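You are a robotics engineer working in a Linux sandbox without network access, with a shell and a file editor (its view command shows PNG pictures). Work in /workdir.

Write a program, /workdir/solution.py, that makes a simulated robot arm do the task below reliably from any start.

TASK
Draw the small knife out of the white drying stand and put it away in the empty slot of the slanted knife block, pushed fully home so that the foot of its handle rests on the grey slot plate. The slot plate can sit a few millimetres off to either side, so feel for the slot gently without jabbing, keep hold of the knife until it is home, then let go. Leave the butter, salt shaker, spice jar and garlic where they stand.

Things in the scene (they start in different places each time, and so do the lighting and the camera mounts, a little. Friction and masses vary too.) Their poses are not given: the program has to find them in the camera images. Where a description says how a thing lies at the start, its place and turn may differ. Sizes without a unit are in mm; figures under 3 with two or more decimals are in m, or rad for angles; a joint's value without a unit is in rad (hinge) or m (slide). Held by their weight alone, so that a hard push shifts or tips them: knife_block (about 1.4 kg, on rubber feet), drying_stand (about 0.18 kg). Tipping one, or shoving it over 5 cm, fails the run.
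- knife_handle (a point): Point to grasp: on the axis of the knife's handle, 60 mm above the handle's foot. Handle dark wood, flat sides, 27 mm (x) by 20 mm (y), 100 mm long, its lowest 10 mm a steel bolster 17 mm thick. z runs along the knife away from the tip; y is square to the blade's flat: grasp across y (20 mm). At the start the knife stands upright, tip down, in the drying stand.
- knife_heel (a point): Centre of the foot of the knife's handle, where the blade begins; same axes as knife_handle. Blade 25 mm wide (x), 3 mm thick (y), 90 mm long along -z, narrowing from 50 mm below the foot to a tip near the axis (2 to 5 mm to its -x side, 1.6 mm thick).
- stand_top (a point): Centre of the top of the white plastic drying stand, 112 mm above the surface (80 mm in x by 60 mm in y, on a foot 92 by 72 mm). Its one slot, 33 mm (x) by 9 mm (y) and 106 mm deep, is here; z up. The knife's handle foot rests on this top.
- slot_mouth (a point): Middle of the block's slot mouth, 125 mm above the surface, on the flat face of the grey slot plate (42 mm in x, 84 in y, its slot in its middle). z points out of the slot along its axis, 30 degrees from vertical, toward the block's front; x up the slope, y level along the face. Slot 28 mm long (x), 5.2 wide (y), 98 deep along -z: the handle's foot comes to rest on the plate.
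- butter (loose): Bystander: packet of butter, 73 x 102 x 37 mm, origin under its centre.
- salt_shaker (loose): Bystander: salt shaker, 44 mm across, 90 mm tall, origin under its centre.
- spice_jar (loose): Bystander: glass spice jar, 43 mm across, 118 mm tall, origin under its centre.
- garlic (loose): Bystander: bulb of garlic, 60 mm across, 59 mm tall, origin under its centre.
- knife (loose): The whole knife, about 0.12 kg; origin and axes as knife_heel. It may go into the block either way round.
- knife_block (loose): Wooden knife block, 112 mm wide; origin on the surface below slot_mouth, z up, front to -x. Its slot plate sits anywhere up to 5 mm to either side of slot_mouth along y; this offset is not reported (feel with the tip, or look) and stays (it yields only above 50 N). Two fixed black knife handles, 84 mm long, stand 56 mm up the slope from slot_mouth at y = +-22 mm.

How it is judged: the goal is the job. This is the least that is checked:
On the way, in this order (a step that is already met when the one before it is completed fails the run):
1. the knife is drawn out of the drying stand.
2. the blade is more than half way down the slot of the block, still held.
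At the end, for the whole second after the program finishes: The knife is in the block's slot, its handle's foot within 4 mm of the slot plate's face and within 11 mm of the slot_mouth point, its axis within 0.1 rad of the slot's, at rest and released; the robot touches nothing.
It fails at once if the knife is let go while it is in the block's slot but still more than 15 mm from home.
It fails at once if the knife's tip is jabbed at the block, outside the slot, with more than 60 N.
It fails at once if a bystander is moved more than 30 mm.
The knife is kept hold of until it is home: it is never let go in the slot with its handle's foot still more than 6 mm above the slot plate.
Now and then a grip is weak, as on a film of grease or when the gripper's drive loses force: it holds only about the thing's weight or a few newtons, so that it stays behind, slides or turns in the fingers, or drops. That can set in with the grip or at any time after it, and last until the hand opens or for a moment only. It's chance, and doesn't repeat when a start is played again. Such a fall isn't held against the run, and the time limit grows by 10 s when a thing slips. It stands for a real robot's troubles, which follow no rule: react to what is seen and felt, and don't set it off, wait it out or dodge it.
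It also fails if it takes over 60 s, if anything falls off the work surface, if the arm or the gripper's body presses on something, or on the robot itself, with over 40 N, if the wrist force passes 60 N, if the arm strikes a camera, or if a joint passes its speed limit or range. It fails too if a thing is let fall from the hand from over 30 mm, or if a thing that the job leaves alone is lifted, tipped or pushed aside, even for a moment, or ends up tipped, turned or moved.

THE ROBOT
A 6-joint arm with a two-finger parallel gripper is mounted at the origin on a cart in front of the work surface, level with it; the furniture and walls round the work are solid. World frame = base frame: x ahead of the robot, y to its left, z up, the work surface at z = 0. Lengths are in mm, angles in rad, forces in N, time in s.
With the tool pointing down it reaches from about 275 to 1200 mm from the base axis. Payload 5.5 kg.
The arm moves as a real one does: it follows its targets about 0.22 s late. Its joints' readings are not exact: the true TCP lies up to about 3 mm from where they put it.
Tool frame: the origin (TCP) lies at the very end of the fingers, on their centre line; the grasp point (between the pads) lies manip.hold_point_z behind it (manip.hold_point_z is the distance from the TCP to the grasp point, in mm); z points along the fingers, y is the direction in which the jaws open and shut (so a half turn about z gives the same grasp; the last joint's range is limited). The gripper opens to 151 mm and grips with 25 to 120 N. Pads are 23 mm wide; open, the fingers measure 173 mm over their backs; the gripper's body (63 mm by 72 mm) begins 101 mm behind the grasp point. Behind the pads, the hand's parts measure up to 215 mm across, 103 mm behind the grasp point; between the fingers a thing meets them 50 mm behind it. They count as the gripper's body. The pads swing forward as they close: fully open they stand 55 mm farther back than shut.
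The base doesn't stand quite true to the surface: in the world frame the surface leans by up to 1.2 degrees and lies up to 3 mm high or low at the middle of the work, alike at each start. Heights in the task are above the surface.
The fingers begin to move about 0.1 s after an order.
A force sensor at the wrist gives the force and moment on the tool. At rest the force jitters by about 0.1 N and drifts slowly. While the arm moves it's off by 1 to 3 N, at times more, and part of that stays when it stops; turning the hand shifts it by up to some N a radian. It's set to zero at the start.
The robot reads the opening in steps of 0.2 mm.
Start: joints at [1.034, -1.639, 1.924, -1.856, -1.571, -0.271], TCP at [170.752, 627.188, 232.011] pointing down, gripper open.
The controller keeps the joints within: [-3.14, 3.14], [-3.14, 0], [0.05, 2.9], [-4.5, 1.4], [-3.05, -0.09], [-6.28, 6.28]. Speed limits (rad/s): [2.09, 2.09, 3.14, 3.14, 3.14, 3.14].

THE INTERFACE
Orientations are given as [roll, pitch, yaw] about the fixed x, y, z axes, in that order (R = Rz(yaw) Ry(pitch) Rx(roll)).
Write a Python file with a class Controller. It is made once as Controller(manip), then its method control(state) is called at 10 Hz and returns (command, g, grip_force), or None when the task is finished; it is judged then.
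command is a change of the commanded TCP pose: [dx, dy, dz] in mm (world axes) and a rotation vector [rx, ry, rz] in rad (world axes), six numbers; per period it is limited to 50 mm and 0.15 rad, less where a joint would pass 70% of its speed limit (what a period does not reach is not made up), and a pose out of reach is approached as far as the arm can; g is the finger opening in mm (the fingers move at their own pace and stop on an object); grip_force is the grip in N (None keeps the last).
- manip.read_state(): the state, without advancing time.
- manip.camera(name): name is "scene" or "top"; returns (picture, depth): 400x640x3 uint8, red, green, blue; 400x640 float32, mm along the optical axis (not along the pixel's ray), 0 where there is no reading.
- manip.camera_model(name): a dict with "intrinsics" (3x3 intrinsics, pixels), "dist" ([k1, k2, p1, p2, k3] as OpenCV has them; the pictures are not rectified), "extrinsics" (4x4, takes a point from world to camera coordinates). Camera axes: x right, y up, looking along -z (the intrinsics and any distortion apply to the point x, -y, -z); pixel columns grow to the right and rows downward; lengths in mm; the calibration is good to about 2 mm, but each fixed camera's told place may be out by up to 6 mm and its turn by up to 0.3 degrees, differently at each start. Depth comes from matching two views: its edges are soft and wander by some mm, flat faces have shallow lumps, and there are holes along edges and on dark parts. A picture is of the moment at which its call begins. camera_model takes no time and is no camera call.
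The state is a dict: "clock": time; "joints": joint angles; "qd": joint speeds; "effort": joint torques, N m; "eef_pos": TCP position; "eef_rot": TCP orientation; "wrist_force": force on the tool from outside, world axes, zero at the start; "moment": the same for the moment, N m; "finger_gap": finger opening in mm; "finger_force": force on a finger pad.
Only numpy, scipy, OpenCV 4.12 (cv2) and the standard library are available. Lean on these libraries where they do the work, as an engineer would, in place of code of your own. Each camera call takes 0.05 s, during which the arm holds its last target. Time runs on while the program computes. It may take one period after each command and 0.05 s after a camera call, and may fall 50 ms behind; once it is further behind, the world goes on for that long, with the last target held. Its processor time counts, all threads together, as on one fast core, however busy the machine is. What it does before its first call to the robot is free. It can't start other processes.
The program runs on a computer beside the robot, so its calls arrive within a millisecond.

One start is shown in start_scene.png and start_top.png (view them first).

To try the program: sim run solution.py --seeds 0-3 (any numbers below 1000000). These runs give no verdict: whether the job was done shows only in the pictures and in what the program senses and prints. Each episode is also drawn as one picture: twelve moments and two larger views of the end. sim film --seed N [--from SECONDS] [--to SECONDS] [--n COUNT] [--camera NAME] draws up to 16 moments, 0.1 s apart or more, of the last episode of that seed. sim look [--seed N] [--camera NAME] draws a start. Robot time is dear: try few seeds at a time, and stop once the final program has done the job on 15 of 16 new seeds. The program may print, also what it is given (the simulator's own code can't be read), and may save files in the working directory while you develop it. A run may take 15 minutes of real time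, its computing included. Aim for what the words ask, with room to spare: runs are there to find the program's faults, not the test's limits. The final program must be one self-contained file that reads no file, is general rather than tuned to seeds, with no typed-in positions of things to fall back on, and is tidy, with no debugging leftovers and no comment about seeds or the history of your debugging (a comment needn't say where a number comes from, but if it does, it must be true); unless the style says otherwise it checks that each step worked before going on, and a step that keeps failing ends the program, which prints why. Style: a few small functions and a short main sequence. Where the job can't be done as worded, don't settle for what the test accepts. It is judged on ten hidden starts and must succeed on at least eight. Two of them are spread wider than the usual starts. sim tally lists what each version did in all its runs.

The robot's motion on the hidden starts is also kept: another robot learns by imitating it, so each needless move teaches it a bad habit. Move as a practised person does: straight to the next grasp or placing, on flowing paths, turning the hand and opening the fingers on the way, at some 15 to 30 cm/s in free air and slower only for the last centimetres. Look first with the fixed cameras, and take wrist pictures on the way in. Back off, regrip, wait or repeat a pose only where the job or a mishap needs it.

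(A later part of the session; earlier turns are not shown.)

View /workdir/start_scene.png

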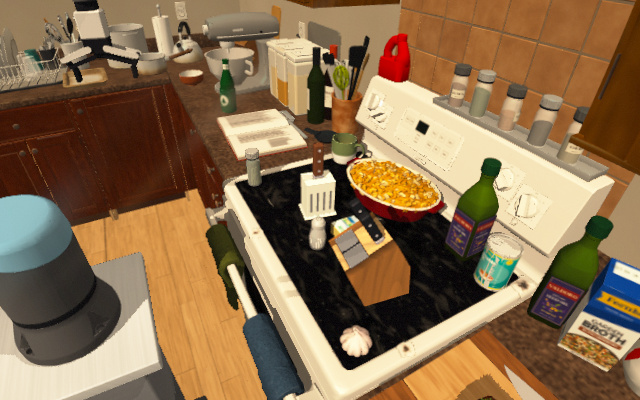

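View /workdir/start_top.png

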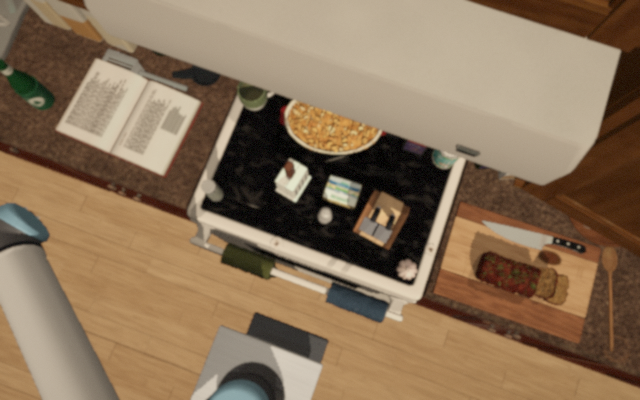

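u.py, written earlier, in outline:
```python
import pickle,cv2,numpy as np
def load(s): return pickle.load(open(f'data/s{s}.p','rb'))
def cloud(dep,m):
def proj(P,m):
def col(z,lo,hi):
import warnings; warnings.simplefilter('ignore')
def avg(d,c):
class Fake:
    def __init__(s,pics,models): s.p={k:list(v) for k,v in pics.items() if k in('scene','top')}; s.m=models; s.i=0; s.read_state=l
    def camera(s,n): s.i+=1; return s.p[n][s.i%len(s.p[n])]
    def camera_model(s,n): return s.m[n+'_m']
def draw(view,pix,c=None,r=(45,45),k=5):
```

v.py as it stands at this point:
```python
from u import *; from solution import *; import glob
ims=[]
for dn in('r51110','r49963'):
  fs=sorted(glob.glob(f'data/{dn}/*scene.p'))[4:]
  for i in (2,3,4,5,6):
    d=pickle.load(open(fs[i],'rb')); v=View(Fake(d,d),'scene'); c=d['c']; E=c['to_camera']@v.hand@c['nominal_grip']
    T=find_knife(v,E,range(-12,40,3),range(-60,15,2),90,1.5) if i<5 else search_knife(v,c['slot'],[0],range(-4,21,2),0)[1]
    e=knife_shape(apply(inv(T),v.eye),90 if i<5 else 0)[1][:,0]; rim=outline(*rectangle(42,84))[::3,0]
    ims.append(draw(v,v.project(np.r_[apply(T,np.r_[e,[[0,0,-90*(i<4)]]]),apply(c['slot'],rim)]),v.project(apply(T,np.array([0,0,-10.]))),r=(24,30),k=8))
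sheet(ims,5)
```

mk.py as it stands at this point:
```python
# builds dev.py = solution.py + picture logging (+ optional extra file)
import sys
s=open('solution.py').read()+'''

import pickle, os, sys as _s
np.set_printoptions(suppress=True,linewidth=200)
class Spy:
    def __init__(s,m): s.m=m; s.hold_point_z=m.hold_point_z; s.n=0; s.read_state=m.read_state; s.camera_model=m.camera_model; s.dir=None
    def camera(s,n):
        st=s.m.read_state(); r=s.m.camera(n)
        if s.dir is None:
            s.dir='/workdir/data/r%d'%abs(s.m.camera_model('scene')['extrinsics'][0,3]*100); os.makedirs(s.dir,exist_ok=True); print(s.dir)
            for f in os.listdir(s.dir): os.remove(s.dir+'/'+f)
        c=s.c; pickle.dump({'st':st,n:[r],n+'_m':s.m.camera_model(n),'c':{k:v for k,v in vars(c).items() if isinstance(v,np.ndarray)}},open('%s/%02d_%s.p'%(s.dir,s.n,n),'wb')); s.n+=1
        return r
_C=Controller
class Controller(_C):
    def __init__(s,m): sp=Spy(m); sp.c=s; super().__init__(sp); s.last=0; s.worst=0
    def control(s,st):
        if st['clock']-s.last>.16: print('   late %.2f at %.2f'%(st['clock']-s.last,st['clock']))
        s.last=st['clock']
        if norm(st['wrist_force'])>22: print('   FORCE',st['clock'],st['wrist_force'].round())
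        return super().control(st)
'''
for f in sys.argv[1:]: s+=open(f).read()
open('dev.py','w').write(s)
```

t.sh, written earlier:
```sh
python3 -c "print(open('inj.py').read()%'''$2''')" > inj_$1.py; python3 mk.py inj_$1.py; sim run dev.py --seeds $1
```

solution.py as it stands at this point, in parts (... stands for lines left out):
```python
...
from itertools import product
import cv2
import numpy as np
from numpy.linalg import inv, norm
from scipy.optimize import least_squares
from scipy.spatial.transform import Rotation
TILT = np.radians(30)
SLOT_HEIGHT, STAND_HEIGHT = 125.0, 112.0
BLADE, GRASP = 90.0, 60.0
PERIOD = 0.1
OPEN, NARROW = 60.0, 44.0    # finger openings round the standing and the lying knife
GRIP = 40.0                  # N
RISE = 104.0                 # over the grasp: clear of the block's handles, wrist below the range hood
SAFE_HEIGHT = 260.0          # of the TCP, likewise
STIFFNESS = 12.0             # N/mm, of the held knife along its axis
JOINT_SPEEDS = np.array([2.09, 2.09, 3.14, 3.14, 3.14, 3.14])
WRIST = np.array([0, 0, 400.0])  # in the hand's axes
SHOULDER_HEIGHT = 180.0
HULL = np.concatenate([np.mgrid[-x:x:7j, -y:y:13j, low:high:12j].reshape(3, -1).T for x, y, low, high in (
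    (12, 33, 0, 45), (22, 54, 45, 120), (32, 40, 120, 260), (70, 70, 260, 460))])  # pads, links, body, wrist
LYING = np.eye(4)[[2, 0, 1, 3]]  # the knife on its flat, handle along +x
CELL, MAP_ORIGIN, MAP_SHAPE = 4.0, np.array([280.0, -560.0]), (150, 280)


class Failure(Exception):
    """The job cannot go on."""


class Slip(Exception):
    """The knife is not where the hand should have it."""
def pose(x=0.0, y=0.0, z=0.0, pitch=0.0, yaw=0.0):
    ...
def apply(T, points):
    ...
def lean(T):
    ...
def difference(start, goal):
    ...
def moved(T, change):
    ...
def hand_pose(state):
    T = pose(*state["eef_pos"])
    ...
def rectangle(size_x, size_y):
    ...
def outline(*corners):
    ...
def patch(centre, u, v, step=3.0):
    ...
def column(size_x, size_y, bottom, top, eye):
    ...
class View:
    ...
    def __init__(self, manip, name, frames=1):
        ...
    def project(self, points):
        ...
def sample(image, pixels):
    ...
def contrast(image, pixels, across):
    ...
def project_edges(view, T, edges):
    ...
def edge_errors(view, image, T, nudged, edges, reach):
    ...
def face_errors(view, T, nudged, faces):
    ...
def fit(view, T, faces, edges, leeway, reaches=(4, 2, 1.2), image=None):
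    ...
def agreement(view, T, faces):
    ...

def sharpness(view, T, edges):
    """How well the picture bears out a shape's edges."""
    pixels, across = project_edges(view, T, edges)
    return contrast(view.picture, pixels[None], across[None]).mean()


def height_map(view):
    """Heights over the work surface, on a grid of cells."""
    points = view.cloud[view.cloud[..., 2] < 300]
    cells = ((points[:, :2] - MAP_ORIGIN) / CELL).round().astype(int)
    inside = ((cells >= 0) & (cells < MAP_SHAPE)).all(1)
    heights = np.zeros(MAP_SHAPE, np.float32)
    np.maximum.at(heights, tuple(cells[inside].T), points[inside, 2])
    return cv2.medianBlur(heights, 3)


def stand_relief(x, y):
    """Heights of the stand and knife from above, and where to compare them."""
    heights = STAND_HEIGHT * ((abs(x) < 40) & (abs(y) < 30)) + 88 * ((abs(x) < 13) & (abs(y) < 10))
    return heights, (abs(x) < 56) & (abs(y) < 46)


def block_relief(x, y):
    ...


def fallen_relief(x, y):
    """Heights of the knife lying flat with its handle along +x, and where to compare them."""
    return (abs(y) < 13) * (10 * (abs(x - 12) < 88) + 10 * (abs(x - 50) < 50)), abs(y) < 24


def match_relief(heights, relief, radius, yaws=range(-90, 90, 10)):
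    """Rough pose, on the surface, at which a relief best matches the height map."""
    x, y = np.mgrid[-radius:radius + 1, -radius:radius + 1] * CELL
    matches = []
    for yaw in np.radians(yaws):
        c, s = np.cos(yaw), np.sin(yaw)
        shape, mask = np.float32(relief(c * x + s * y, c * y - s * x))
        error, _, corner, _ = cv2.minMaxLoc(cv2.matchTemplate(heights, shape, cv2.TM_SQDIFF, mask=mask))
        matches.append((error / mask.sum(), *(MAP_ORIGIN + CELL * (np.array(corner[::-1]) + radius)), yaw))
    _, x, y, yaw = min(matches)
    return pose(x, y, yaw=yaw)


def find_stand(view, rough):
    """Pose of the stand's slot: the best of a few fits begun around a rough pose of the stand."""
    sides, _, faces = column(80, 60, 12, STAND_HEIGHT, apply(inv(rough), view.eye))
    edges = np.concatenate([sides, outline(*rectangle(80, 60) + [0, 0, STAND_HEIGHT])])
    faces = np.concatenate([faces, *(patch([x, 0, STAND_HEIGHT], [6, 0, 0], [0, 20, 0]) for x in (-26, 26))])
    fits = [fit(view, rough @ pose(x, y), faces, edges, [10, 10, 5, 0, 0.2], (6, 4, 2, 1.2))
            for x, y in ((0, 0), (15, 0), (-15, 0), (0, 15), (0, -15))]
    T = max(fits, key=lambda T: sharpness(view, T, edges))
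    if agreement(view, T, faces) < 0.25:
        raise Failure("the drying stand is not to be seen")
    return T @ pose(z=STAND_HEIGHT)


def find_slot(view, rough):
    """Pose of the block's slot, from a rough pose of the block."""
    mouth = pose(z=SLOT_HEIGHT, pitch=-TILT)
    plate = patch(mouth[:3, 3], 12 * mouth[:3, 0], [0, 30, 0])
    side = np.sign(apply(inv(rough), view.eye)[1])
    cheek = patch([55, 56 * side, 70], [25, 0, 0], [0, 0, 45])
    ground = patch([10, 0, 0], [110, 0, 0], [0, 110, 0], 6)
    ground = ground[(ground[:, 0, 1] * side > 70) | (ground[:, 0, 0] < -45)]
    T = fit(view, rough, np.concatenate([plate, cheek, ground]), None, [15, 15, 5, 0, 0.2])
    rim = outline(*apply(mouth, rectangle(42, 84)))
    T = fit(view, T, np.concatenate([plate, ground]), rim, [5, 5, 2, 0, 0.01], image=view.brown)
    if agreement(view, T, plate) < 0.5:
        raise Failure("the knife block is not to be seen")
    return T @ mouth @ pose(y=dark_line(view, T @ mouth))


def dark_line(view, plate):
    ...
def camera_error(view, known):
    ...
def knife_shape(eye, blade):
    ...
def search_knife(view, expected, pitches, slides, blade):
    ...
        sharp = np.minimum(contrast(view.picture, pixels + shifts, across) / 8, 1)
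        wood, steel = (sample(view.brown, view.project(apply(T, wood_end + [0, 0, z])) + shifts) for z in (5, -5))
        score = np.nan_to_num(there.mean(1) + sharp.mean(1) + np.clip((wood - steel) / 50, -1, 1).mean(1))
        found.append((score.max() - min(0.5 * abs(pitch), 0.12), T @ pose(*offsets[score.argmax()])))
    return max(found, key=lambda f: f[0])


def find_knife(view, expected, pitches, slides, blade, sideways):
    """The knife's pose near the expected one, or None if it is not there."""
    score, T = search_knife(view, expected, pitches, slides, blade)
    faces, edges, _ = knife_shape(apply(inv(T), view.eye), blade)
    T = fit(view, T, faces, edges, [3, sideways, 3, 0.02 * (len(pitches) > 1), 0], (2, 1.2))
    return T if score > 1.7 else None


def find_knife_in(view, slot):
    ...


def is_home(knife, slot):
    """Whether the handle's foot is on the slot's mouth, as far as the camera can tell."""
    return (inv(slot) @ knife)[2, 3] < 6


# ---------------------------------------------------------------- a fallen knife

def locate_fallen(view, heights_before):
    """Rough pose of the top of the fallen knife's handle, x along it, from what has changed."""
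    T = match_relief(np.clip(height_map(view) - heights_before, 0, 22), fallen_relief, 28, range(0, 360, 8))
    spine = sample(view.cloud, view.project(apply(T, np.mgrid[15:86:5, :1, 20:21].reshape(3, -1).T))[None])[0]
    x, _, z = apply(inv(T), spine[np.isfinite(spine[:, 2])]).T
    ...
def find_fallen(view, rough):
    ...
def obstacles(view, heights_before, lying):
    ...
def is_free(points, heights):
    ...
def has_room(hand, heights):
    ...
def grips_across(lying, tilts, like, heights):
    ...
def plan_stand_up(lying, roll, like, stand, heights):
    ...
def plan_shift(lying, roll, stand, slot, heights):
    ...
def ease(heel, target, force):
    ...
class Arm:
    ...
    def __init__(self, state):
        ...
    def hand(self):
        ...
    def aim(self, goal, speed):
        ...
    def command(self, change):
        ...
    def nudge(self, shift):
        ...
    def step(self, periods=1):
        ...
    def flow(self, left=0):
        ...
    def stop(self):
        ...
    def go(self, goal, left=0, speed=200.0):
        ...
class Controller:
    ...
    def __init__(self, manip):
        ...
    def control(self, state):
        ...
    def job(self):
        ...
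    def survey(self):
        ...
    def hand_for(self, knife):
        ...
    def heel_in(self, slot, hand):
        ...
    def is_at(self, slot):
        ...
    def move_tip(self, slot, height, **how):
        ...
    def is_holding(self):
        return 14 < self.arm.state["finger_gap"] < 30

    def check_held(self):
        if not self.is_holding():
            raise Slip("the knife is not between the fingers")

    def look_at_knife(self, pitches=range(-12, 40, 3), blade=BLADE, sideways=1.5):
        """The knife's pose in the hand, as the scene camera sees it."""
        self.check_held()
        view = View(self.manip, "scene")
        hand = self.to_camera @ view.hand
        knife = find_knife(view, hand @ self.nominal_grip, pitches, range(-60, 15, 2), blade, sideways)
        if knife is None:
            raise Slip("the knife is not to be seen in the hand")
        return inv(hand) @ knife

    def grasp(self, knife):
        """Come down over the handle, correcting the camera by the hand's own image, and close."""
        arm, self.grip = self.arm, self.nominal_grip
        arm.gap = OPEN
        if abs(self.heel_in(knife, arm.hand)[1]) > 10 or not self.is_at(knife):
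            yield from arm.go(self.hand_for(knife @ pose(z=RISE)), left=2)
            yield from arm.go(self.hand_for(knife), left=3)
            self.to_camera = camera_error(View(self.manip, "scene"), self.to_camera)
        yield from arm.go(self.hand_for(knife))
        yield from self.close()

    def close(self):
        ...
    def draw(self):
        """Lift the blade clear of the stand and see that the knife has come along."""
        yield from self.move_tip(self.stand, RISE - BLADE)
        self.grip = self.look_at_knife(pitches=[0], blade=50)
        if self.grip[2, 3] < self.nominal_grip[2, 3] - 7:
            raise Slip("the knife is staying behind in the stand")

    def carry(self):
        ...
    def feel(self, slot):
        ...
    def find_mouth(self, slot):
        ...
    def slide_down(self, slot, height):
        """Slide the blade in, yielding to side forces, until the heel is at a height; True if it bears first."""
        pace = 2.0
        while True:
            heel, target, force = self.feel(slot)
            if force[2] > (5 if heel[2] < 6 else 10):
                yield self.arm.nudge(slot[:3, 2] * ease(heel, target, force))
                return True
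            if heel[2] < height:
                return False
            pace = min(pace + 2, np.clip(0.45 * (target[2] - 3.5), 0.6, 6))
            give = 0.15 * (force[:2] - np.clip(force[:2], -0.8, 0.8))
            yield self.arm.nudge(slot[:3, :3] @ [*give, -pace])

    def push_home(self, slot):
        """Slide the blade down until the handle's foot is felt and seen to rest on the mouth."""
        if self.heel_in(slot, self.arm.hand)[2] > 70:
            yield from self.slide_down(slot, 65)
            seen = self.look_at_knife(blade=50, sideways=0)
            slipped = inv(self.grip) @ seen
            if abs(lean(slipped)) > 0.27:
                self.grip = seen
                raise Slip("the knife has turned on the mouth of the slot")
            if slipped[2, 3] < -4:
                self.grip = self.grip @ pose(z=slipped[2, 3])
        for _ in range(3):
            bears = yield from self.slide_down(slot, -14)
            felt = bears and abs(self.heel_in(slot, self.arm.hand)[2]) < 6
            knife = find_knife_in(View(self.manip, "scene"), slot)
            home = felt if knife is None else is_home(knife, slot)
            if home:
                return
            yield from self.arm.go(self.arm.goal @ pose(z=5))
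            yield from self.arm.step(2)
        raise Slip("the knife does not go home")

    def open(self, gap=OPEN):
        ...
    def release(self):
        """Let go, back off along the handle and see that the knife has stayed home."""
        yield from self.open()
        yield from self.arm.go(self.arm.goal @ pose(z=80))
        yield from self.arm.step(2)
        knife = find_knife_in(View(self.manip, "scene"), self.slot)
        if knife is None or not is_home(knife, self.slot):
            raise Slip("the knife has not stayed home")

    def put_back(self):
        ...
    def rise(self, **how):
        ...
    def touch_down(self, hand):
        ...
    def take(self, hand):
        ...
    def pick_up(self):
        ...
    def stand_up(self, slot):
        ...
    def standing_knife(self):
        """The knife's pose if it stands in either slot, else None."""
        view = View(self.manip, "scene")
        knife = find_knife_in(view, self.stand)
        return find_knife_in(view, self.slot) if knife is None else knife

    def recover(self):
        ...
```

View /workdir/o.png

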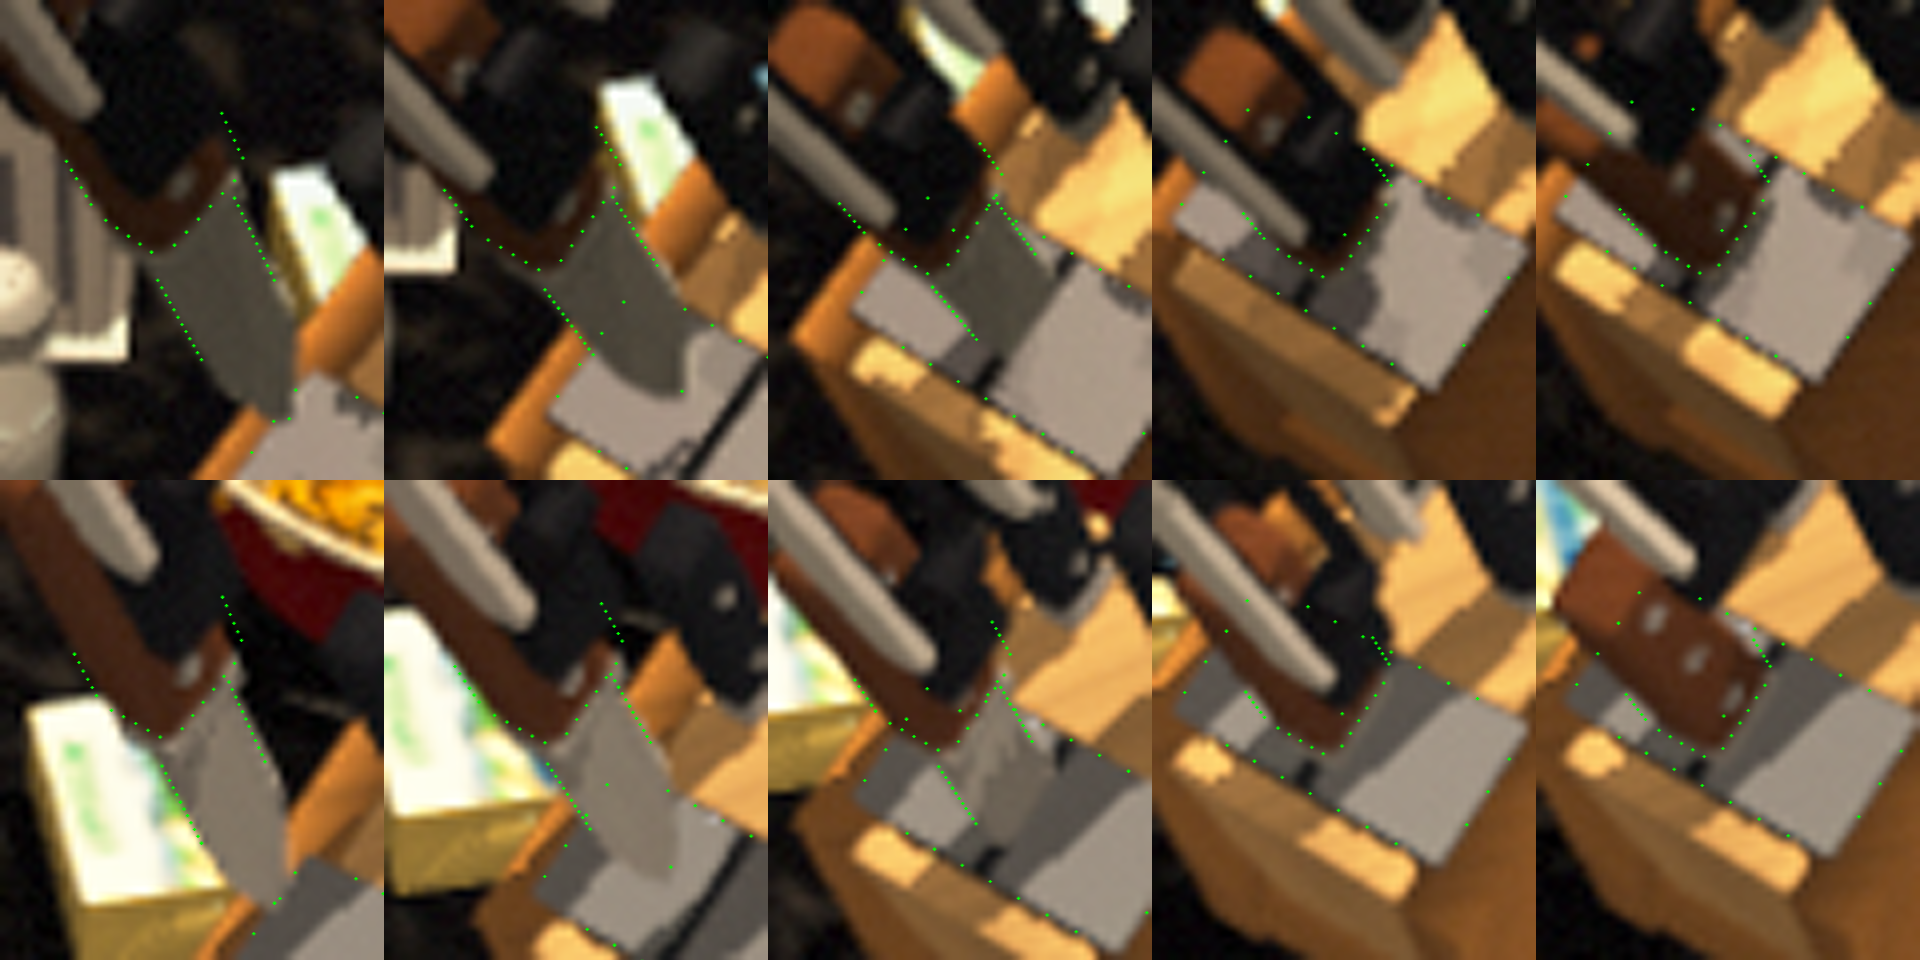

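```bash
cd /workdir; cp solution.py v1.py; python3 - <<'E'
s=open('solution.py').read()
def rep(a,b):
    global s
    assert s.count(a)==1,(a,s.count(a)); s=s.replace(a,b)
# height map with unseen cells
rep('''"""Heights over the work surface, on a grid of cells."""''','''"""Heights over the work surface, on a grid of cells; UNSEEN where the camera has no reading."""''')
rep("heights = np.zeros(MAP_SHAPE, np.float32)","heights = np.full(MAP_SHAPE, UNSEEN, np.float32)")
rep("tuple(cells[inside].T), points[inside, 2])","tuple(cells[inside].T), np.maximum(points[inside, 2], 0))")
rep("(150, 280)\n","(150, 280)\nUNSEEN = -1.0\n")
rep('''def match_relief(heights, relief, radius, yaws=range(-90, 90, 10)):
    """Rough pose, on the surface, at which a relief best matches the height map."""
    x, y = np.mgrid[-radius:radius + 1, -radius:radius + 1] * CELL
''','''def match_relief(heights, relief, radius, yaws=range(-90, 90, 10)):
    """Rough pose, on the surface, at which a relief best matches the height map.

    An unseen cell counts as a fixed error, whatever the relief has there.
    """
    x, y = np.mgrid[-radius:radius + 1, -radius:radius + 1] * CELL
    unseen = np.float32(heights == UNSEEN)
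''')
rep('''        error, _, corner, _ = cv2.minMaxLoc(cv2.matchTemplate(heights, shape, cv2.TM_SQDIFF, mask=mask))
''','''        errors = cv2.matchTemplate(heights, shape, cv2.TM_SQDIFF, mask=mask)
        errors += cv2.matchTemplate(unseen, mask * (30 ** 2 - (shape - UNSEEN) ** 2), cv2.TM_CCORR)
        error, _, corner, _ = cv2.minMaxLoc(errors)
''')
a=s.index("def find_stand"); b=s.index("def find_slot")
s=s[:a]+'''def fit_stand(view, rough):
    """How well a fit of the stand agrees with depth and picture, and its pose."""
    sides, _, faces = column(80, 60, 12, STAND_HEIGHT, apply(inv(rough), view.eye))
    edges = np.concatenate([sides, outline(*rectangle(80, 60) + [0, 0, STAND_HEIGHT])])
    faces = np.concatenate([faces, *(patch([x, 0, STAND_HEIGHT], [6, 0, 0], [0, 20, 0]) for x in (-26, 26))])
    T = fit(view, rough, faces, edges, [10, 10, 5, 0, 0.2], (6, 4, 2, 1.2))
    return sharpness(view, T, edges) * agreement(view, T, faces) ** 0.5, T


def find_stand(view, rough):
    """Pose of the stand's slot: the best of a few fits begun around a rough pose of the stand."""
    starts = [pose(x, y) for x, y in ((0, 0), (15, 0), (-15, 0), (0, 15), (0, -15))]
    starts += [pose(yaw=yaw) for yaw in np.radians([45, 90, 135])]
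    score, T = max((fit_stand(view, rough @ start) for start in starts), key=lambda f: f[0])
    if score < 3:
        raise Failure("the drying stand is not to be seen")
    return T @ pose(z=STAND_HEIGHT)


'''+s[b:]
a=s.index("def find_knife("); b=s.index("# ---------------------------------------------------------------- a fallen")
s=s[:a]+'''def is_end_on(view, T):
    """Whether the camera looks so nearly along the knife that the fingers hide most of the handle."""
    eye = apply(inv(T), view.eye)
    return eye[2] > 0.76 * norm(eye)


def find_knife(view, expected, pitches, slides, blade, sideways, least_score=1.7):
    """The knife's pose near the expected one, or None if it is not to be seen there."""
    score, T = search_knife(view, expected, pitches, slides, blade)
    faces, edges, _ = knife_shape(apply(inv(T), view.eye), blade)
    leeway = [3, sideways, 3, 0.02 * (len(pitches) > 1), 0]
    slide = (inv(expected) @ T)[2, 3]
    if is_end_on(view, T) and abs(slide) < 7:  # too little to tell from there
        T, leeway[2], faces = T @ pose(z=-slide), 0, faces[:1]
    return fit(view, T, faces, edges, leeway, (2, 1.2)) if score > least_score else None


def find_knife_in(view, slot):
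    """The pose of a knife that stands in a slot, or None."""
    return find_knife(view, slot, [0], range(-4, 21, 2), blade=0, sideways=0)


def is_home(knife, slot):
    """Whether a knife is seen with the foot of its handle on the slot's mouth, as far as the camera can tell."""
    return knife is not None and (inv(slot) @ knife)[2, 3] < 7


'''+s[b:]
a=s.index("    def look_at_knife("); b=s.index("    def grasp(")
s=s[:a]+'''    def look_at_knife(self, pitches=range(-12, 40, 3), blade=BLADE, sideways=1.5, least_score=2.0):
        """The knife's pose in the hand, as the scene camera sees it; the last known one if it is unclear."""
        self.check_held()
        view = View(self.manip, "scene")
        hand, hanging = self.to_camera @ view.hand, self.nominal_grip @ pose(z=-SAG)
        knife = find_knife(view, hand @ hanging, pitches, range(-58, 13, 2), blade, sideways, least_score)
        if knife is None:
            return self.grip
        grip = inv(hand) @ knife
        risen = (inv(grip) @ hanging @ [0, 0, GRASP, 1])[2] - GRASP
        return grip @ pose(z=min(0, risen))  # a hanging knife can only slide down

'''+s[b:]
rep("        risen = (inv(grip) @ hanging @ [0, 0, GRASP, 1])[2] - GRASP\n        return grip @ pose(z=min(0, risen))","        slid = (inv(grip) @ hanging @ [0, 0, GRASP, 1])[2] - GRASP\n        return grip @ pose(z=min(0, slid))")
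rep("self.look_at_knife(pitches=[0], blade=50)","self.look_at_knife(pitches=[0], blade=50, least_score=1.7)")
rep("STIFFNESS = 12.0 ","SAG = 2.0                    # the carried knife hangs about this much lower than it was gripped\nSTIFFNESS = 12.0 ")
rep('''            felt = bears and abs(self.heel_in(slot, self.arm.hand)[2]) < 6
            knife = find_knife_in(View(self.manip, "scene"), slot)
            home = felt if knife is None else is_home(knife, slot)
            if home:
''','''            felt = bears and abs(self.heel_in(slot, self.arm.hand)[2]) < 5
            if felt or is_home(find_knife_in(View(self.manip, "scene"), slot), slot):
''')
rep("is felt and seen to rest","is felt, or else seen, to rest")
rep('''        knife = find_knife_in(View(self.manip, "scene"), self.slot)
        if knife is None or not is_home(knife, self.slot):
''','''        view = View(self.manip, "scene")
        knife = find_knife_in(view, self.slot)
        hidden = knife is None and is_end_on(view, self.slot)
        if not (hidden or is_home(knife, self.slot)):
''')
rep("(target[2] - 3.5), 0.6, 6)","(target[2] - 2.5), 0.55, 6)")
rep("(5 if heel[2] < 6 else 10)","(4.5 if heel[2] < 5 else 10)")
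open('solution.py','w').write(s)
E
cat > v.py <<'E'
from u import *; from solution import *; import v1,glob,time
yaw=lambda T:np.degrees(np.arctan2(-T[0,1],T[1,1])); w=lambda a:round((a+90)%180-90)
for s in [211,*range(12),*range(100,124)]:
    d=load(s); m=Fake(d,d); v=View(m,'scene',3); r0=[];r1=[]
    for k in range(3):
        top=View(m,'top',2); H=height_map(top); a=match_relief(H,stand_relief,18); r1.append(yaw(a)); r0.append(yaw(v1.match_relief(v1.height_map(top),stand_relief,18)))
    t=time.time(); b=match_relief(H,block_relief,30); B=find_slot(v,b); a=pose(*(B-b)[:2,3])@a; S=find_stand(v,a); t=time.time()-t; G=S@pose(z=-112)
    alt=[fit_stand(v,G@pose(yaw=y)) for y in(0,np.pi/2)]; bad=[w(yaw(find_stand(v,a@pose(yaw=np.radians(y))))-yaw(S)) for y in(30,60,90,120)]
    print(s,w(yaw(S)),'old',[w(x-yaw(S)) for x in r0],'new',[w(x-yaw(S)) for x in r1],'scores',np.round([x[0] for x in alt],1),'from bad',bad,'top %.1f'%fit_stand(top,pose(*(b-B)[:2,3])@G)[0],(B-b)[:2,3].round(),w(yaw(B)-yaw(b)),round(t,2))
for dn in('edge','r50136','r50210'):
    def V(fs,n):
        ds=[pickle.load(open(f,'rb')) for f in fs]; d=dict(ds[0]); d[n]=[x[n][0] for x in ds]; return View(Fake(d,d),n,len(fs))
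    fs=sorted(glob.glob(f'data/{dn}/*top.p')); L,r=find_fallen(V(fs[-3:],'top'),locate_fallen(V(fs[-3:],'top'),height_map(V(fs[:2],'top')))); print(r,L[:3,3])
E
python3 v.py
```

```text
Traceback (most recent call last):
  File "/workdir/v.py", line 7, in <module>
    t=time.time(); b=match_relief(H,block_relief,30); B=find_slot(v,b); a=pose(*(B-b)[:2,3])@a; S=find_stand(v,a); t=time.time()-t; G=S@pose(z=-112)
                                                                                                  ~~~~~~~~~~^^^^^
  File "/workdir/solution.py", line 274, in find_stand
    raise Failure("the drying stand is not to be seen")
solution.Failure: the drying stand is not to be seen
```

```bash
cd /workdir; cat > w.py <<'E'
from u import *; from solution import *
d=load(211); m=Fake(d,d); top=View(m,'top',2); H=height_map(top); print(match_relief(H,stand_relief,18),match_relief(H,block_relief,30))
im=col(H,0,220); im[H<0]=255; cv2.imwrite('o.png',cv2.resize(im[::-1,::-1],None,fx=4,fy=4,interpolation=0))
E
python3 w.py
```

View /workdir/o.png

```text
[[   1.   -0.    0.  396.]
 [   0.    1.    0. -452.]
 [  -0.    0.    1.    0.]
 [   0.    0.    0.    1.]] [[   0.98   -0.17    0.    548.  ]
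 [   0.17    0.98    0.   -172.  ]
 [  -0.      0.      1.      0.  ]
 [   0.      0.      0.      1.  ]]
```

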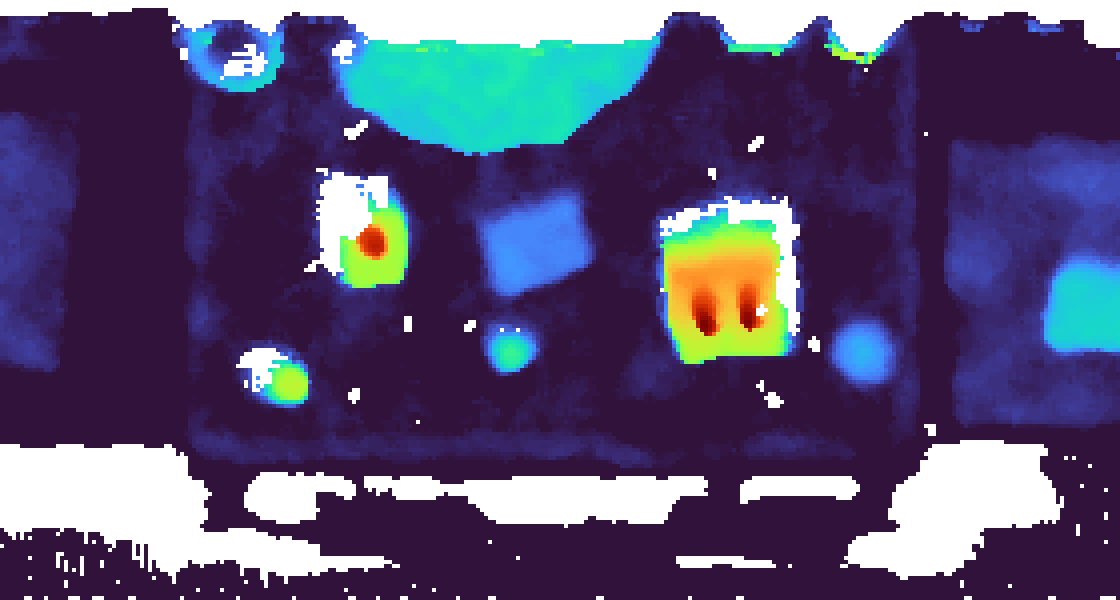

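```bash
cd /workdir; python3 - <<'E'
s=open('solution.py').read(); o=open('v1.py').read()
for a,b in(("def height_map","def stand_relief"),("def match_relief",None)):
    s=s[:s.index(a)]+o[o.index(a):o.index(b or "def find_stand")]+s[s.index(b or "def fit_stand"):]
s=s.replace("UNSEEN = -1.0\n","")
open('solution.py','w').write(s)
E
grep -c UNSEEN solution.py; python3 v.py
```

```text
0
211 3 old [-3, -13, -13] new [-3, -13, -13] scores [9.4 5.6] from bad [0, 1, 0, 0] top 6.8 [-6.  6.] -3 0.13
0 -8 old [-2, -2, -2] new [-2, -2, -2] scores [10.7  5.9] from bad [0, 0, 0, 0] top 7.1 [-3. -7.] 0 0.13
1 17 old [-7, -7, -7] new [-7, -7, -7] scores [9.8 4.9] from bad [0, 0, 0, 0] top 6.7 [-12.  -2.] 2 0.13
2 -30 old [0, -10, 0] new [0, -10, 0] scores [10.8  7. ] from bad [0, 0, 0, 0] top 7.8 [-13.   2.] 5 0.12
3 -24 old [4, 4, 4] new [4, 4, 4] scores [11.2  6.3] from bad [0, 0, 0, 0] top 6.8 [-5.  5.] 4 0.13
4 -22 old [-8, -8, -8] new [-8, -8, -8] scores [11.8  6.4] from bad [0, 0, 0, 0] top 7.6 [-3.  5.] 4 0.13
5 -32 old [-8, 2, -8] new [-8, 2, -8] scores [11.4  5.9] from bad [0, 0, 0, 0] top 6.6 [-3. 10.] 2 0.13
6 -13 old [-7, -7, -7] new [-7, -7, -7] scores [10.6  6.5] from bad [0, 0, 0, 0] top 6.6 [-2. 10.] -5 0.13
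7 23 old [7, -3, 7] new [7, -3, 7] scores [10.5  4.6] from bad [0, 0, 0, 0] top 6.5 [-5.  4.] 1 0.13
8 -29 old [-1, -11, -1] new [-1, -11, -1] scores [10.5  7.2] from bad [0, 0, 0, 0] top 7.7 [-1. -1.] 6 0.13
9 29 old [1, 11, 1] new [1, 11, 1] scores [11.3  5.3] from bad [0, 2, 0, 0] top 7.2 [-18.   4.] 3 0.13
10 25 old [-5, -5, -5] new [-5, -5, -5] scores [10.5  4.5] from bad [0, 0, 0, 0] top 6.3 [-2.  8.] -4 0.13
11 -26 old [-4, -4, -4] new [-4, -4, -4] scores [10.8  7.4] from bad [0, 0, 0, 0] top 7.7 [-2.  1.] 2 0.14
100 3 old [7, 7, 7] new [7, 7, 7] scores [10.9  4.9] from bad [0, 0, 0, 0] top 7.0 [-14.  -4.] 3 0.13
101 -10 old [0, 0, 0] new [0, 0, 0] scores [10.8  7.5] from bad [0, 0, 0, 0] top 6.6 [-5. -2.] 5 0.13
102 12 old [8, -2, 8] new [8, -2, 8] scores [10.3  5.3] from bad [0, 0, 0, 0] top 7.3 [ -7. -17.] 6 0.14
103 29 old [1, 1, 1] new [1, 1, 1] scores [10.8  5.1] from bad [0, 0, 0, 0] top 6.3 [ 2. 11.] 3 0.13
104 -8 old [-12, -2, -2] new [-12, -2, -2] scores [10.8  7.4] from bad [0, 0, 0, 0] top 4.3 [3. 9.] -4 0.13
105 -21 old [1, 1, 1] new [1, 1, 1] scores [10.9  6.7] from bad [0, 0, 0, 0] top 6.6 [-3.  8.] 0 0.12
106 34 old [-4, -4, -4] new [-4, -4, -4] scores [11.5  4.8] from bad [0, 0, 0, 0] top 6.3 [-1.  0.] 0 0.13
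107 1 old [-1, -1, -1] new [-1, -1, -1] scores [9.4 5.6] from bad [0, 0, 0, 0] top 7.4 [-12. -10.] 1 0.13
108 28 old [2, 2, 2] new [2, 2, 2] scores [10.6  5.3] from bad [0, 0, 0, 0] top 8.4 [-14.  -0.] 5 0.13
109 0 old [0, 0, 0] new [0, 0, 0] scores [9.6 4.7] from bad [0, 0, 0, 0] top 7.6 [-4.  8.] 4 0.14
110 15 old [-5, -5, -5] new [-5, -5, -5] scores [11.6  4.5] from bad [0, 0, 0, 0] top 7.1 [10.  6.] 0 0.12
111 32 old [-2, 8, -2] new [-2, 8, -2] scores [9.2 3.5] from bad [0, 0, 0, 0] top 6.0 [-8.  1.] -4 0.13
112 -26 old [-4, -4, -4] new [-4, -4, -4] scores [11.4  6.5] from bad [0, 4, 0, 0] top 7.2 [-13.  -1.] -5 0.13
113 -17 old [-3, -3, -3] new [-3, -3, -3] scores [11.2  6.8] from bad [0, 0, 0, 0] top 7.2 [-3. -5.] 2 0.13
114 -7 old [-3, -3, -3] new [-3, -3, -3] scores [9.2 4.8] from bad [0, 0, 0, 0] top 6.4 [-2. -7.] 4 0.13
115 0 old [0, 10, 0] new [0, 10, 0] scores [10.6  4.9] from bad [0, 0, 0, 0] top 7.3 [ 3. 11.] -1 0.13
116 -9 old [-11, -11, -1] new [-11, -11, -1] scores [9.7 7.3] from bad [0, 0, 0, 0] top 7.5 [-6.  4.] -5 0.14
117 -18 old [-2, -2, -2] new [-2, -2, -2] scores [10.5  5.8] from bad [0, 0, 0, 0] top 6.6 [ -6. -14.] 10 0.13
118 30 old [0, 0, 0] new [0, 0, 0] scores [10.1  6.3] from bad [0, 0, 0, 0] top 7.1 [-11.   1.] -1 0.13
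119 -33 old [-7, -7, -7] new [-7, -7, -7] scores [12.6  6.9] from bad [0, 5, 0, 0] top 6.5 [-12.  -2.] -3 0.13
120 -9 old [-1, -11, -21] new [-1, -11, -21] scores [11.2  7.4] from bad [0, 0, 0, 0] top 6.2 [-1.  5.] 3 0.13
121 -10 old [0, 0, 0] new [0, 0, 0] scores [10.9  6.6] from bad [0, 0, 0, 0] top 7.5 [-5.  4.] -3 0.13
122 -29 old [-1, -1, -1] new [-1, -1, -1] scores [12.2  6.5] from bad [0, 0, 0, 0] top 6.4 [-1.  2.] -1 0.13
123 -16 old [6, 6, 6] new [6, 6, 6] scores [10.9  5.7] from bad [0, 0, 0, 0] top 6.9 [-7. -2.] -2 0.13
1.5707963267948966 [535.49 103.81   8.79]
1.5707963267948966 [504.98 -20.01  19.19]
0 [510.08 -12.45  10.32]
```

```bash
cd /workdir; python3 mk.py dbg.py; sim run dev.py --seeds 211 | grep -v late;  sim run dev.py --seeds 215 | grep -v late; python3 -c "print(open('inj.py').read()%'''\"carry\",1.0,19.955,99''')" > inj_x.py; python3 mk.py dbg.py inj_x.py; sim run dev.py --seeds 214 | grep -v late
```

```text
seed 211: ran (16.02 s, 0.53 s of it while the program computed)
  peaks (forces smoothed over 0.04 s; joint_speed as a share of its limit): {'wrist_N': 22.63, 'joint_speed': 0.44}
  printed:
    /workdir/data/r49847
       grasp 18.816 [-1.6  0.3  4.8] cam [-5.4  1.9 -3.8] stand [633. 189. 105.] 4.0 slot [ 542. -166.  119.] 7.0
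       knife 2.44 ([1.3, -0.2, -0.6], 0.0) eye [-0.47 -0.75  0.47]
       knife 2.42 ([-0.0, -2.5, 4.6], 0.9) eye [-0.24 -0.66  0.71]
       knife 2.20 ([-0.9, 1.5, 0.0], -0.1) eye [-0.09 -0.6   0.8 ]
       knife 2.21 ([-1.1, 1.6, -0.0], -0.4) eye [-0.06 -0.57  0.82]
       knife 2.24 ([-0.3, -0.0, 0.0], 0.1) eye [-0.07 -0.53  0.84]
       13.4 [-0.   1.  -0.6] [ 0.   1.  -1.8] [-2.1  3.9 12. ]
       FORCE 13.475 [-17.   5.  17.]
       knife 2.52 ([-3.6, -0.0, 0.0], -0.0) eye [-0.06 -0.49  0.87]
    The knife is home in the block.
seed 211 drawn, picture: /workdir/pics/film_82_211.png
1 run
seed 215: ran (15.62 s, 0.53 s of it while the program computed)
  peaks (forces smoothed over 0.04 s; joint_speed as a share of its limit): {'wrist_N': 15.73, 'joint_speed': 0.42}
  printed:
    /workdir/data/r49963
       grasp 18.816 [-0.4  0.3  7. ] cam [3.1 0.1 3.4] stand [566. 147. 113.] 4.0 slot [ 575. -190.  126.] 14.0
       knife 2.52 ([-0.4, 0.1, 0.5], 0.0) eye [-0.43 -0.77  0.47]
       knife 2.45 ([-5.1, -1.4, 3.4], -1.8) eye [-0.35 -0.61  0.71]
       knife 2.32 ([-3.7, 1.4, 0.0], 1.1) eye [-0.27 -0.5   0.82]
       knife 2.43 ([-4.0, 1.4, -0.0], 0.7) eye [-0.22 -0.46  0.86]
       knife 2.31 ([-4.2, 0.0, 0.0], 2.1) eye [-0.19 -0.43  0.88]
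       13.0 [-0.1  0.   0.4] [ 0.  -0.  -0.7] [-0.4  1.2  6.6]
       knife 2.61 ([-1.5, -0.0, 0.0], -0.0) eye [-0.18 -0.4   0.9 ]
    The knife is home in the block.
seed 215 drawn, picture: /workdir/pics/film_83_215.png
1 run
seed 214: ran (28.52 s, 0.78 s of it while the program computed)
  peaks (forces smoothed over 0.04 s; joint_speed as a share of its limit): {'wrist_N': 18.81, 'joint_speed': 0.65}
  printed:
    /workdir/data/r51110
       grasp 18.816 [0.1 0.6 6.5] cam [ 0.6 -4.1 -4.6] stand [547.  89. 105.] -33.0 slot [ 526. -167.  118.] 17.0
       knife 2.65 ([0.9, -0.3, 1.4], -0.0) eye [ 0.1  -0.86  0.51]
       knife 2.72 ([0.2, -0.1, 1.8], -0.9) eye [-0.13 -0.74  0.66]
       knife 2.32 ([-19.1, -0.7, 2.7], 17.9) eye [-0.2  -0.54  0.82]
    Slip: the knife has turned in the fingers
      @7.8 ['recover', 'stop'] [ 450. -163.  275.]
      @8.7 ['recover', 'put_back'] [ 441. -189.  278.]
       knife 2.48 ([-25.3, 0.3, 2.1], 18.5) eye [ 0.22 -0.87  0.44]
       knife 2.36 ([-25.1, 0.2, 2.2], 19.2) eye [ 0.22 -0.87  0.43]
       knife 2.37 ([-25.5, -0.0, 2.5], 18.8) eye [ 0.23 -0.85  0.47]
       17.0 [ 0.2  0.1 -0.9] [ 0.   0.  -2.4] [-0.9 -0.9  5.3]
      @17.1 ['recover', 'open'] [555.  88. 156.]
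      inj end 17.075
       knife 2.62 ([-0.1, -0.0, -0.5], -0.0) eye [ 0.09 -0.81  0.57]
       grasp 18.816 [ 1.5 -0.1  1.8] cam [ 0.6 -4.1 -4.6] stand [547.  89. 105.] -33.0 slot [ 526. -167.  118.] 17.0
       knife 2.63 ([-0.7, -0.3, 2.3], -0.0) eye [ 0.1  -0.86  0.51]
       knife 2.73 ([-1.7, -0.6, -0.6], -0.7) eye [-0.13 -0.74  0.66]
       knife 2.30 ([-1.9, 0.4, 0.0], 1.8) eye [-0.2  -0.54  0.82]
       knife 2.29 ([-1.3, 0.7, 0.0], 3.1) eye [-0.16 -0.48  0.86]
       knife 2.31 ([-2.3, 0.0, -0.0], 1.9) eye [-0.11 -0.45  0.89]
       25.9 [ 0.6 -0.5  2.6] [ 0.2 -0.1  0.9] [-0.3  3.8 14.2]
       knife 2.43 ([-2.6, 0.0, 0.0], -0.0) eye [-0.15 -0.41  0.9 ]
    The knife is home in the block.
seed 214 drawn, picture: /workdir/pics/film_84_214.png
1 run
```

```bash
cd /workdir; python3 - <<'E'
s=open('solution.py').read()
a=s.index("    slide = (inv(expected) @ T)[2, 3]"); b=s.index("    return fit(view, T, faces, edges, leeway")
s=s[:a]+'''    off = inv(expected) @ T
    if is_end_on(view, T) and abs(off[2, 3]) < 7 and abs(lean(off)) < 0.07:  # too little to tell from there
        T, faces, leeway = expected @ pose(x=off[0, 3]), faces[:1], [3, sideways, 0, 0, 0]
'''+s[b:]
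open('solution.py','w').write(s)
E
awk 'length>120' solution.py; sim run solution.py --seeds 300-303 | grep -v drawn; sim run solution.py --seeds 304-307 | grep -v drawn
```

```text
seed 300: ran (16.52 s, 0.53 s of it while the program computed)
  peaks (forces smoothed over 0.04 s; joint_speed as a share of its limit): {'wrist_N': 18.31, 'joint_speed': 0.33}
  printed:
    The knife is home in the block.
seed 301: ran (16.72 s, 0.53 s of it while the program computed)
  peaks (forces smoothed over 0.04 s; joint_speed as a share of its limit): {'wrist_N': 21.49, 'joint_speed': 0.3}
  printed:
    The knife is home in the block.
seed 302: ran (16.43 s, 0.53 s of it while the program computed)
  peaks (forces smoothed over 0.04 s; joint_speed as a share of its limit): {'wrist_N': 15.52, 'joint_speed': 0.31}
  printed:
    The knife is home in the block.
seed 303: ran (20.74 s, 0.49 s of it while the program computed)
  peaks (forces smoothed over 0.04 s; joint_speed as a share of its limit): {'wrist_N': 21.1, 'joint_speed': 0.34}
  printed:
    Slip: the knife is not between the fingers
    The knife is home in the block.
4 run
seed 304: ran (15.74 s, 0.54 s of it while the program computed)
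  peaks (forces smoothed over 0.04 s; joint_speed as a share of its limit): {'wrist_N': 24.73, 'joint_speed': 0.47}
  printed:
    The knife is home in the block.
seed 305: ran (16.67 s, 0.57 s of it while the program computed)
  peaks (forces smoothed over 0.04 s; joint_speed as a share of its limit): {'wrist_N': 21.61, 'joint_speed': 0.3}
  printed:
    The knife is home in the block.
seed 306: ran (17.35 s, 0.55 s of it while the program computed)
  peaks (forces smoothed over 0.04 s; joint_speed as a share of its limit): {'wrist_N': 26.19, 'joint_speed': 0.35}
  printed:
    The knife is home in the block.
seed 307: ran (15.56 s, 0.56 s of it while the program computed)
  peaks (forces smoothed over 0.04 s; joint_speed as a share of its limit): {'wrist_N': 12.4, 'joint_speed': 0.43}
  printed:
    The knife is home in the block.
4 run
```

```bash
cd /workdir; sim run solution.py --seeds 308-311 | grep -v drawn; sim run solution.py --seeds 312-315 | grep -v drawn
python3 - <<'E'
import cv2,glob,numpy as np
ims=[]
for s in range(300,316):
    im=cv2.imread(sorted(glob.glob(f'pics/film_*_{s}.png'))[-1]); a=cv2.resize(im[60:215,90:260],(260,237)); b=cv2.resize(im[675+120:675+430,600+180:600+520],(260,237),interpolation=cv2.INTER_AREA)
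    x=np.hstack([a,b]); cv2.putText(x,str(s),(5,20),0,.7,(0,255,255),2); ims.append(x)
cv2.imwrite('o.png',np.vstack([np.hstack(ims[i:i+4]) for i in range(0,16,4)]))
E
```

View /workdir/o.png

```text
seed 308: ran (16.72 s, 0.53 s of it while the program computed)
  peaks (forces smoothed over 0.04 s; joint_speed as a share of its limit): {'wrist_N': 15.98, 'joint_speed': 0.31}
  printed:
    The knife is home in the block.
seed 309: ran (15.93 s, 0.53 s of it while the program computed)
  peaks (forces smoothed over 0.04 s; joint_speed as a share of its limit): {'wrist_N': 17.85, 'joint_speed': 0.46}
  printed:
    The knife is home in the block.
seed 310: ran (17.82 s, 0.53 s of it while the program computed)
  peaks (forces smoothed over 0.04 s; joint_speed as a share of its limit): {'wrist_N': 22.22, 'joint_speed': 0.36}
  printed:
    The knife is home in the block.
seed 311: ran (15.54 s, 0.54 s of it while the program computed)
  peaks (forces smoothed over 0.04 s; joint_speed as a share of its limit): {'wrist_N': 8.65, 'joint_speed': 0.5}
  printed:
    The knife is home in the block.
4 run
seed 312: ran (15.49 s, 0.49 s of it while the program computed)
  peaks (forces smoothed over 0.04 s; joint_speed as a share of its limit): {'wrist_N': 16.86, 'joint_speed': 0.35}
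  printed:
    The knife is home in the block.
seed 313: ran (15.84 s, 0.54 s of it while the program computed)
  peaks (forces smoothed over 0.04 s; joint_speed as a share of its limit): {'wrist_N': 17.63, 'joint_speed': 0.41}
  printed:
    The knife is home in the block.
seed 314: ran (22.49 s, 0.54 s of it while the program computed)
  peaks (forces smoothed over 0.04 s; joint_speed as a share of its limit): {'wrist_N': 17.37, 'joint_speed': 0.3}
  printed:
    Slip: the knife is staying behind in the stand
    The knife is home in the block.
seed 315: ran (15.87 s, 0.47 s of it while the program computed)
  peaks (forces smoothed over 0.04 s; joint_speed as a share of its limit): {'wrist_N': 14.36, 'joint_speed': 0.42}
  printed:
    The knife is home in the block.
4 run
```

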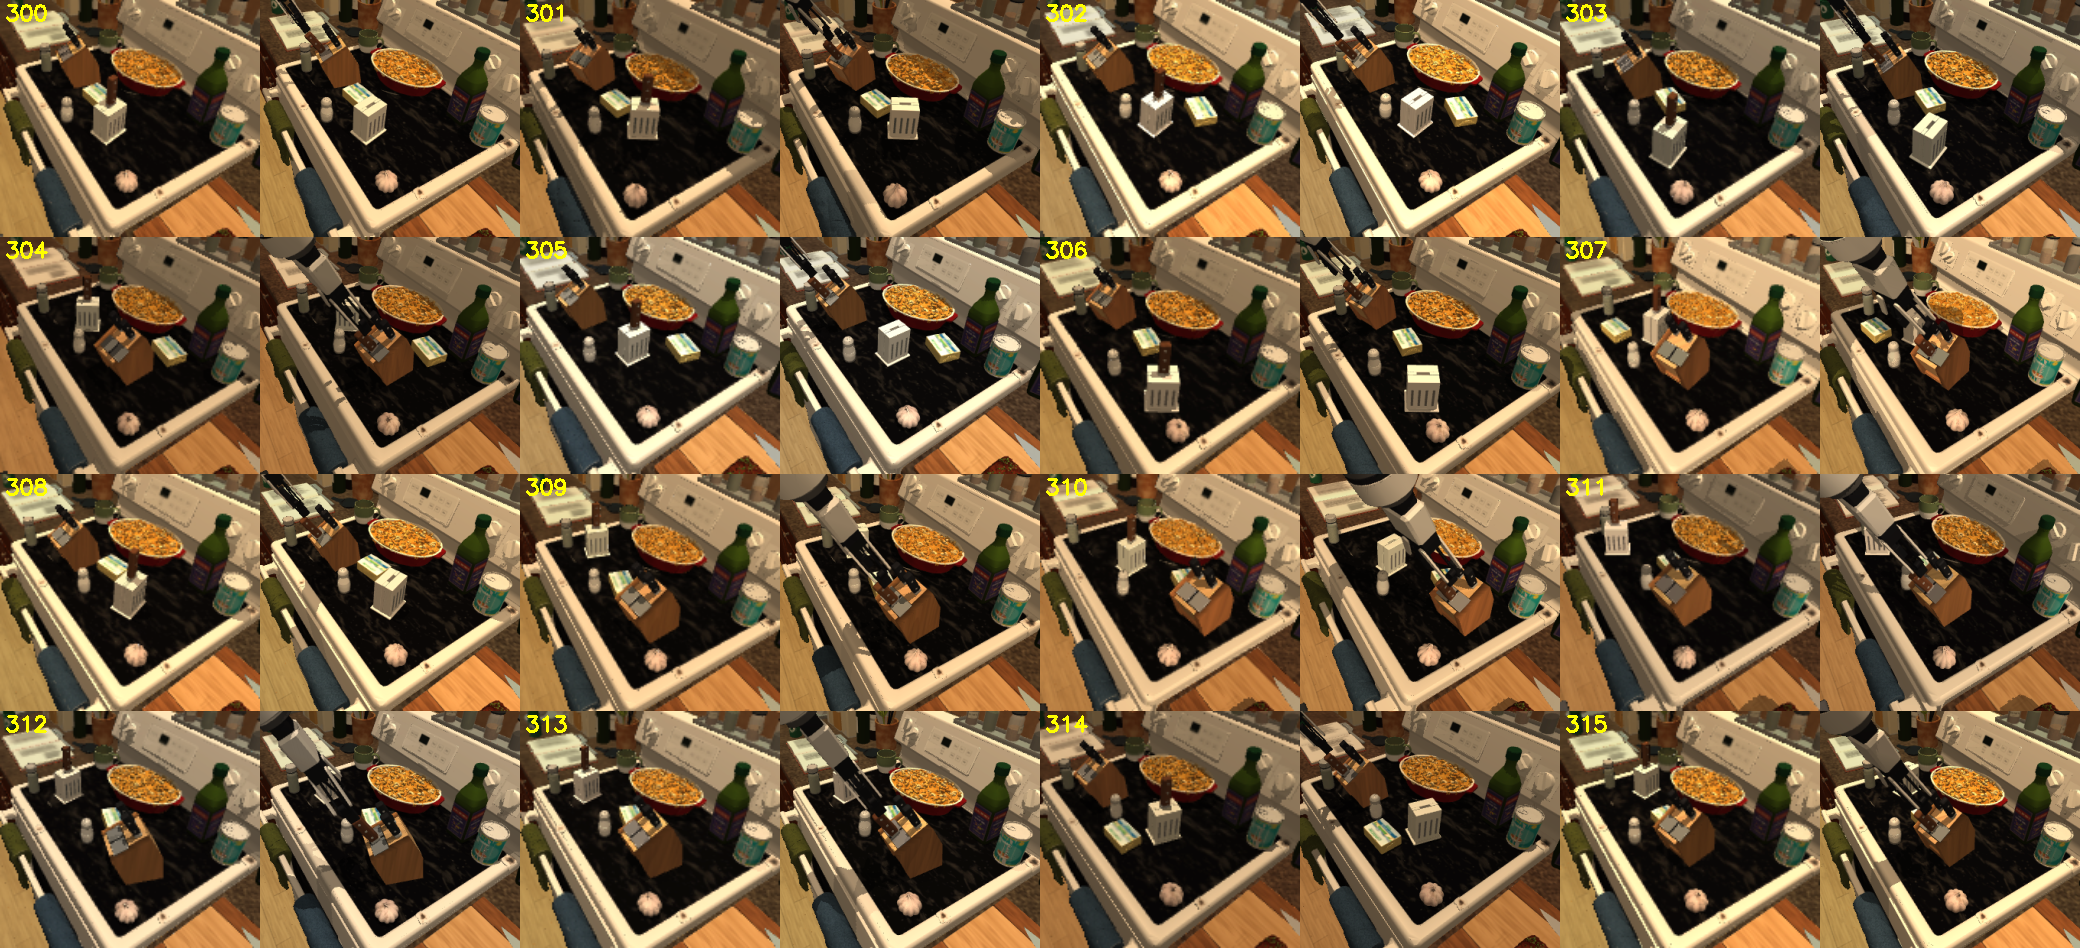

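```bash
cd /workdir; grep -nE 'print\(|DBG|seed|pickle|open\(' solution.py; wc -l solution.py; python3 -c "import solution"; sim tally | tail -8; mkdir -p scratch; mv cap.py dbg.py dev.py exp1.py inj*.py kin.py mk.py per.py show.py solution_dbg.py t.sh tmp.py u.py v.py v1.py vis.py w.py o.png z?.png all_*.png scratch/; rm -rf data; ls
```

```text
531:            print("Giving up:", why)
546:                print("The knife is home in the block.")
549:                print("Slip:", why)
688:    def open(self, gap=OPEN):
694:        yield from self.open()
755:            yield from self.open(NARROW)
767:        yield from self.open()
782:        yield from self.open()
793 solution.py
version 18, dev.py: 1 runs, on seeds 17; peak wrist force 20 N, highest fall 84 mm, largest shift of a thing to be left alone 2 mm
version 19, cap.py: 25 runs, on seeds 100-123,211; peak wrist force 0 N, highest fall 0 mm, largest shift of a thing to be left alone 3 mm
version 20, dev.py: 1 runs, on seeds 18; peak wrist force 23 N, highest fall 0 mm, largest shift of a thing to be left alone 3 mm
version 21, solution.py: 16 runs, on seeds 200-215; peak wrist force 38 N, highest fall 0 mm, largest shift of a thing to be left alone 3 mm
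version 22, dev.py: 2 runs, on seeds 214-215; peak wrist force 30 N, highest fall 0 mm, largest shift of a thing to be left alone 3 mm
version 23, dev.py: 2 runs, on seeds 211,215; peak wrist force 23 N, highest fall 0 mm, largest shift of a thing to be left alone 3 mm
version 24, dev.py: 1 runs, on seeds 214; peak wrist force 19 N, highest fall 0 mm, largest shift of a thing to be left alone 3 mm
version 25, solution.py as it stands: 16 runs, on seeds 300-315; peak wrist force 26 N, highest fall 0 mm, largest shift of a thing to be left alone 3 mm
pics
scratch
solution.py
start_scene.png
start_top.png
```

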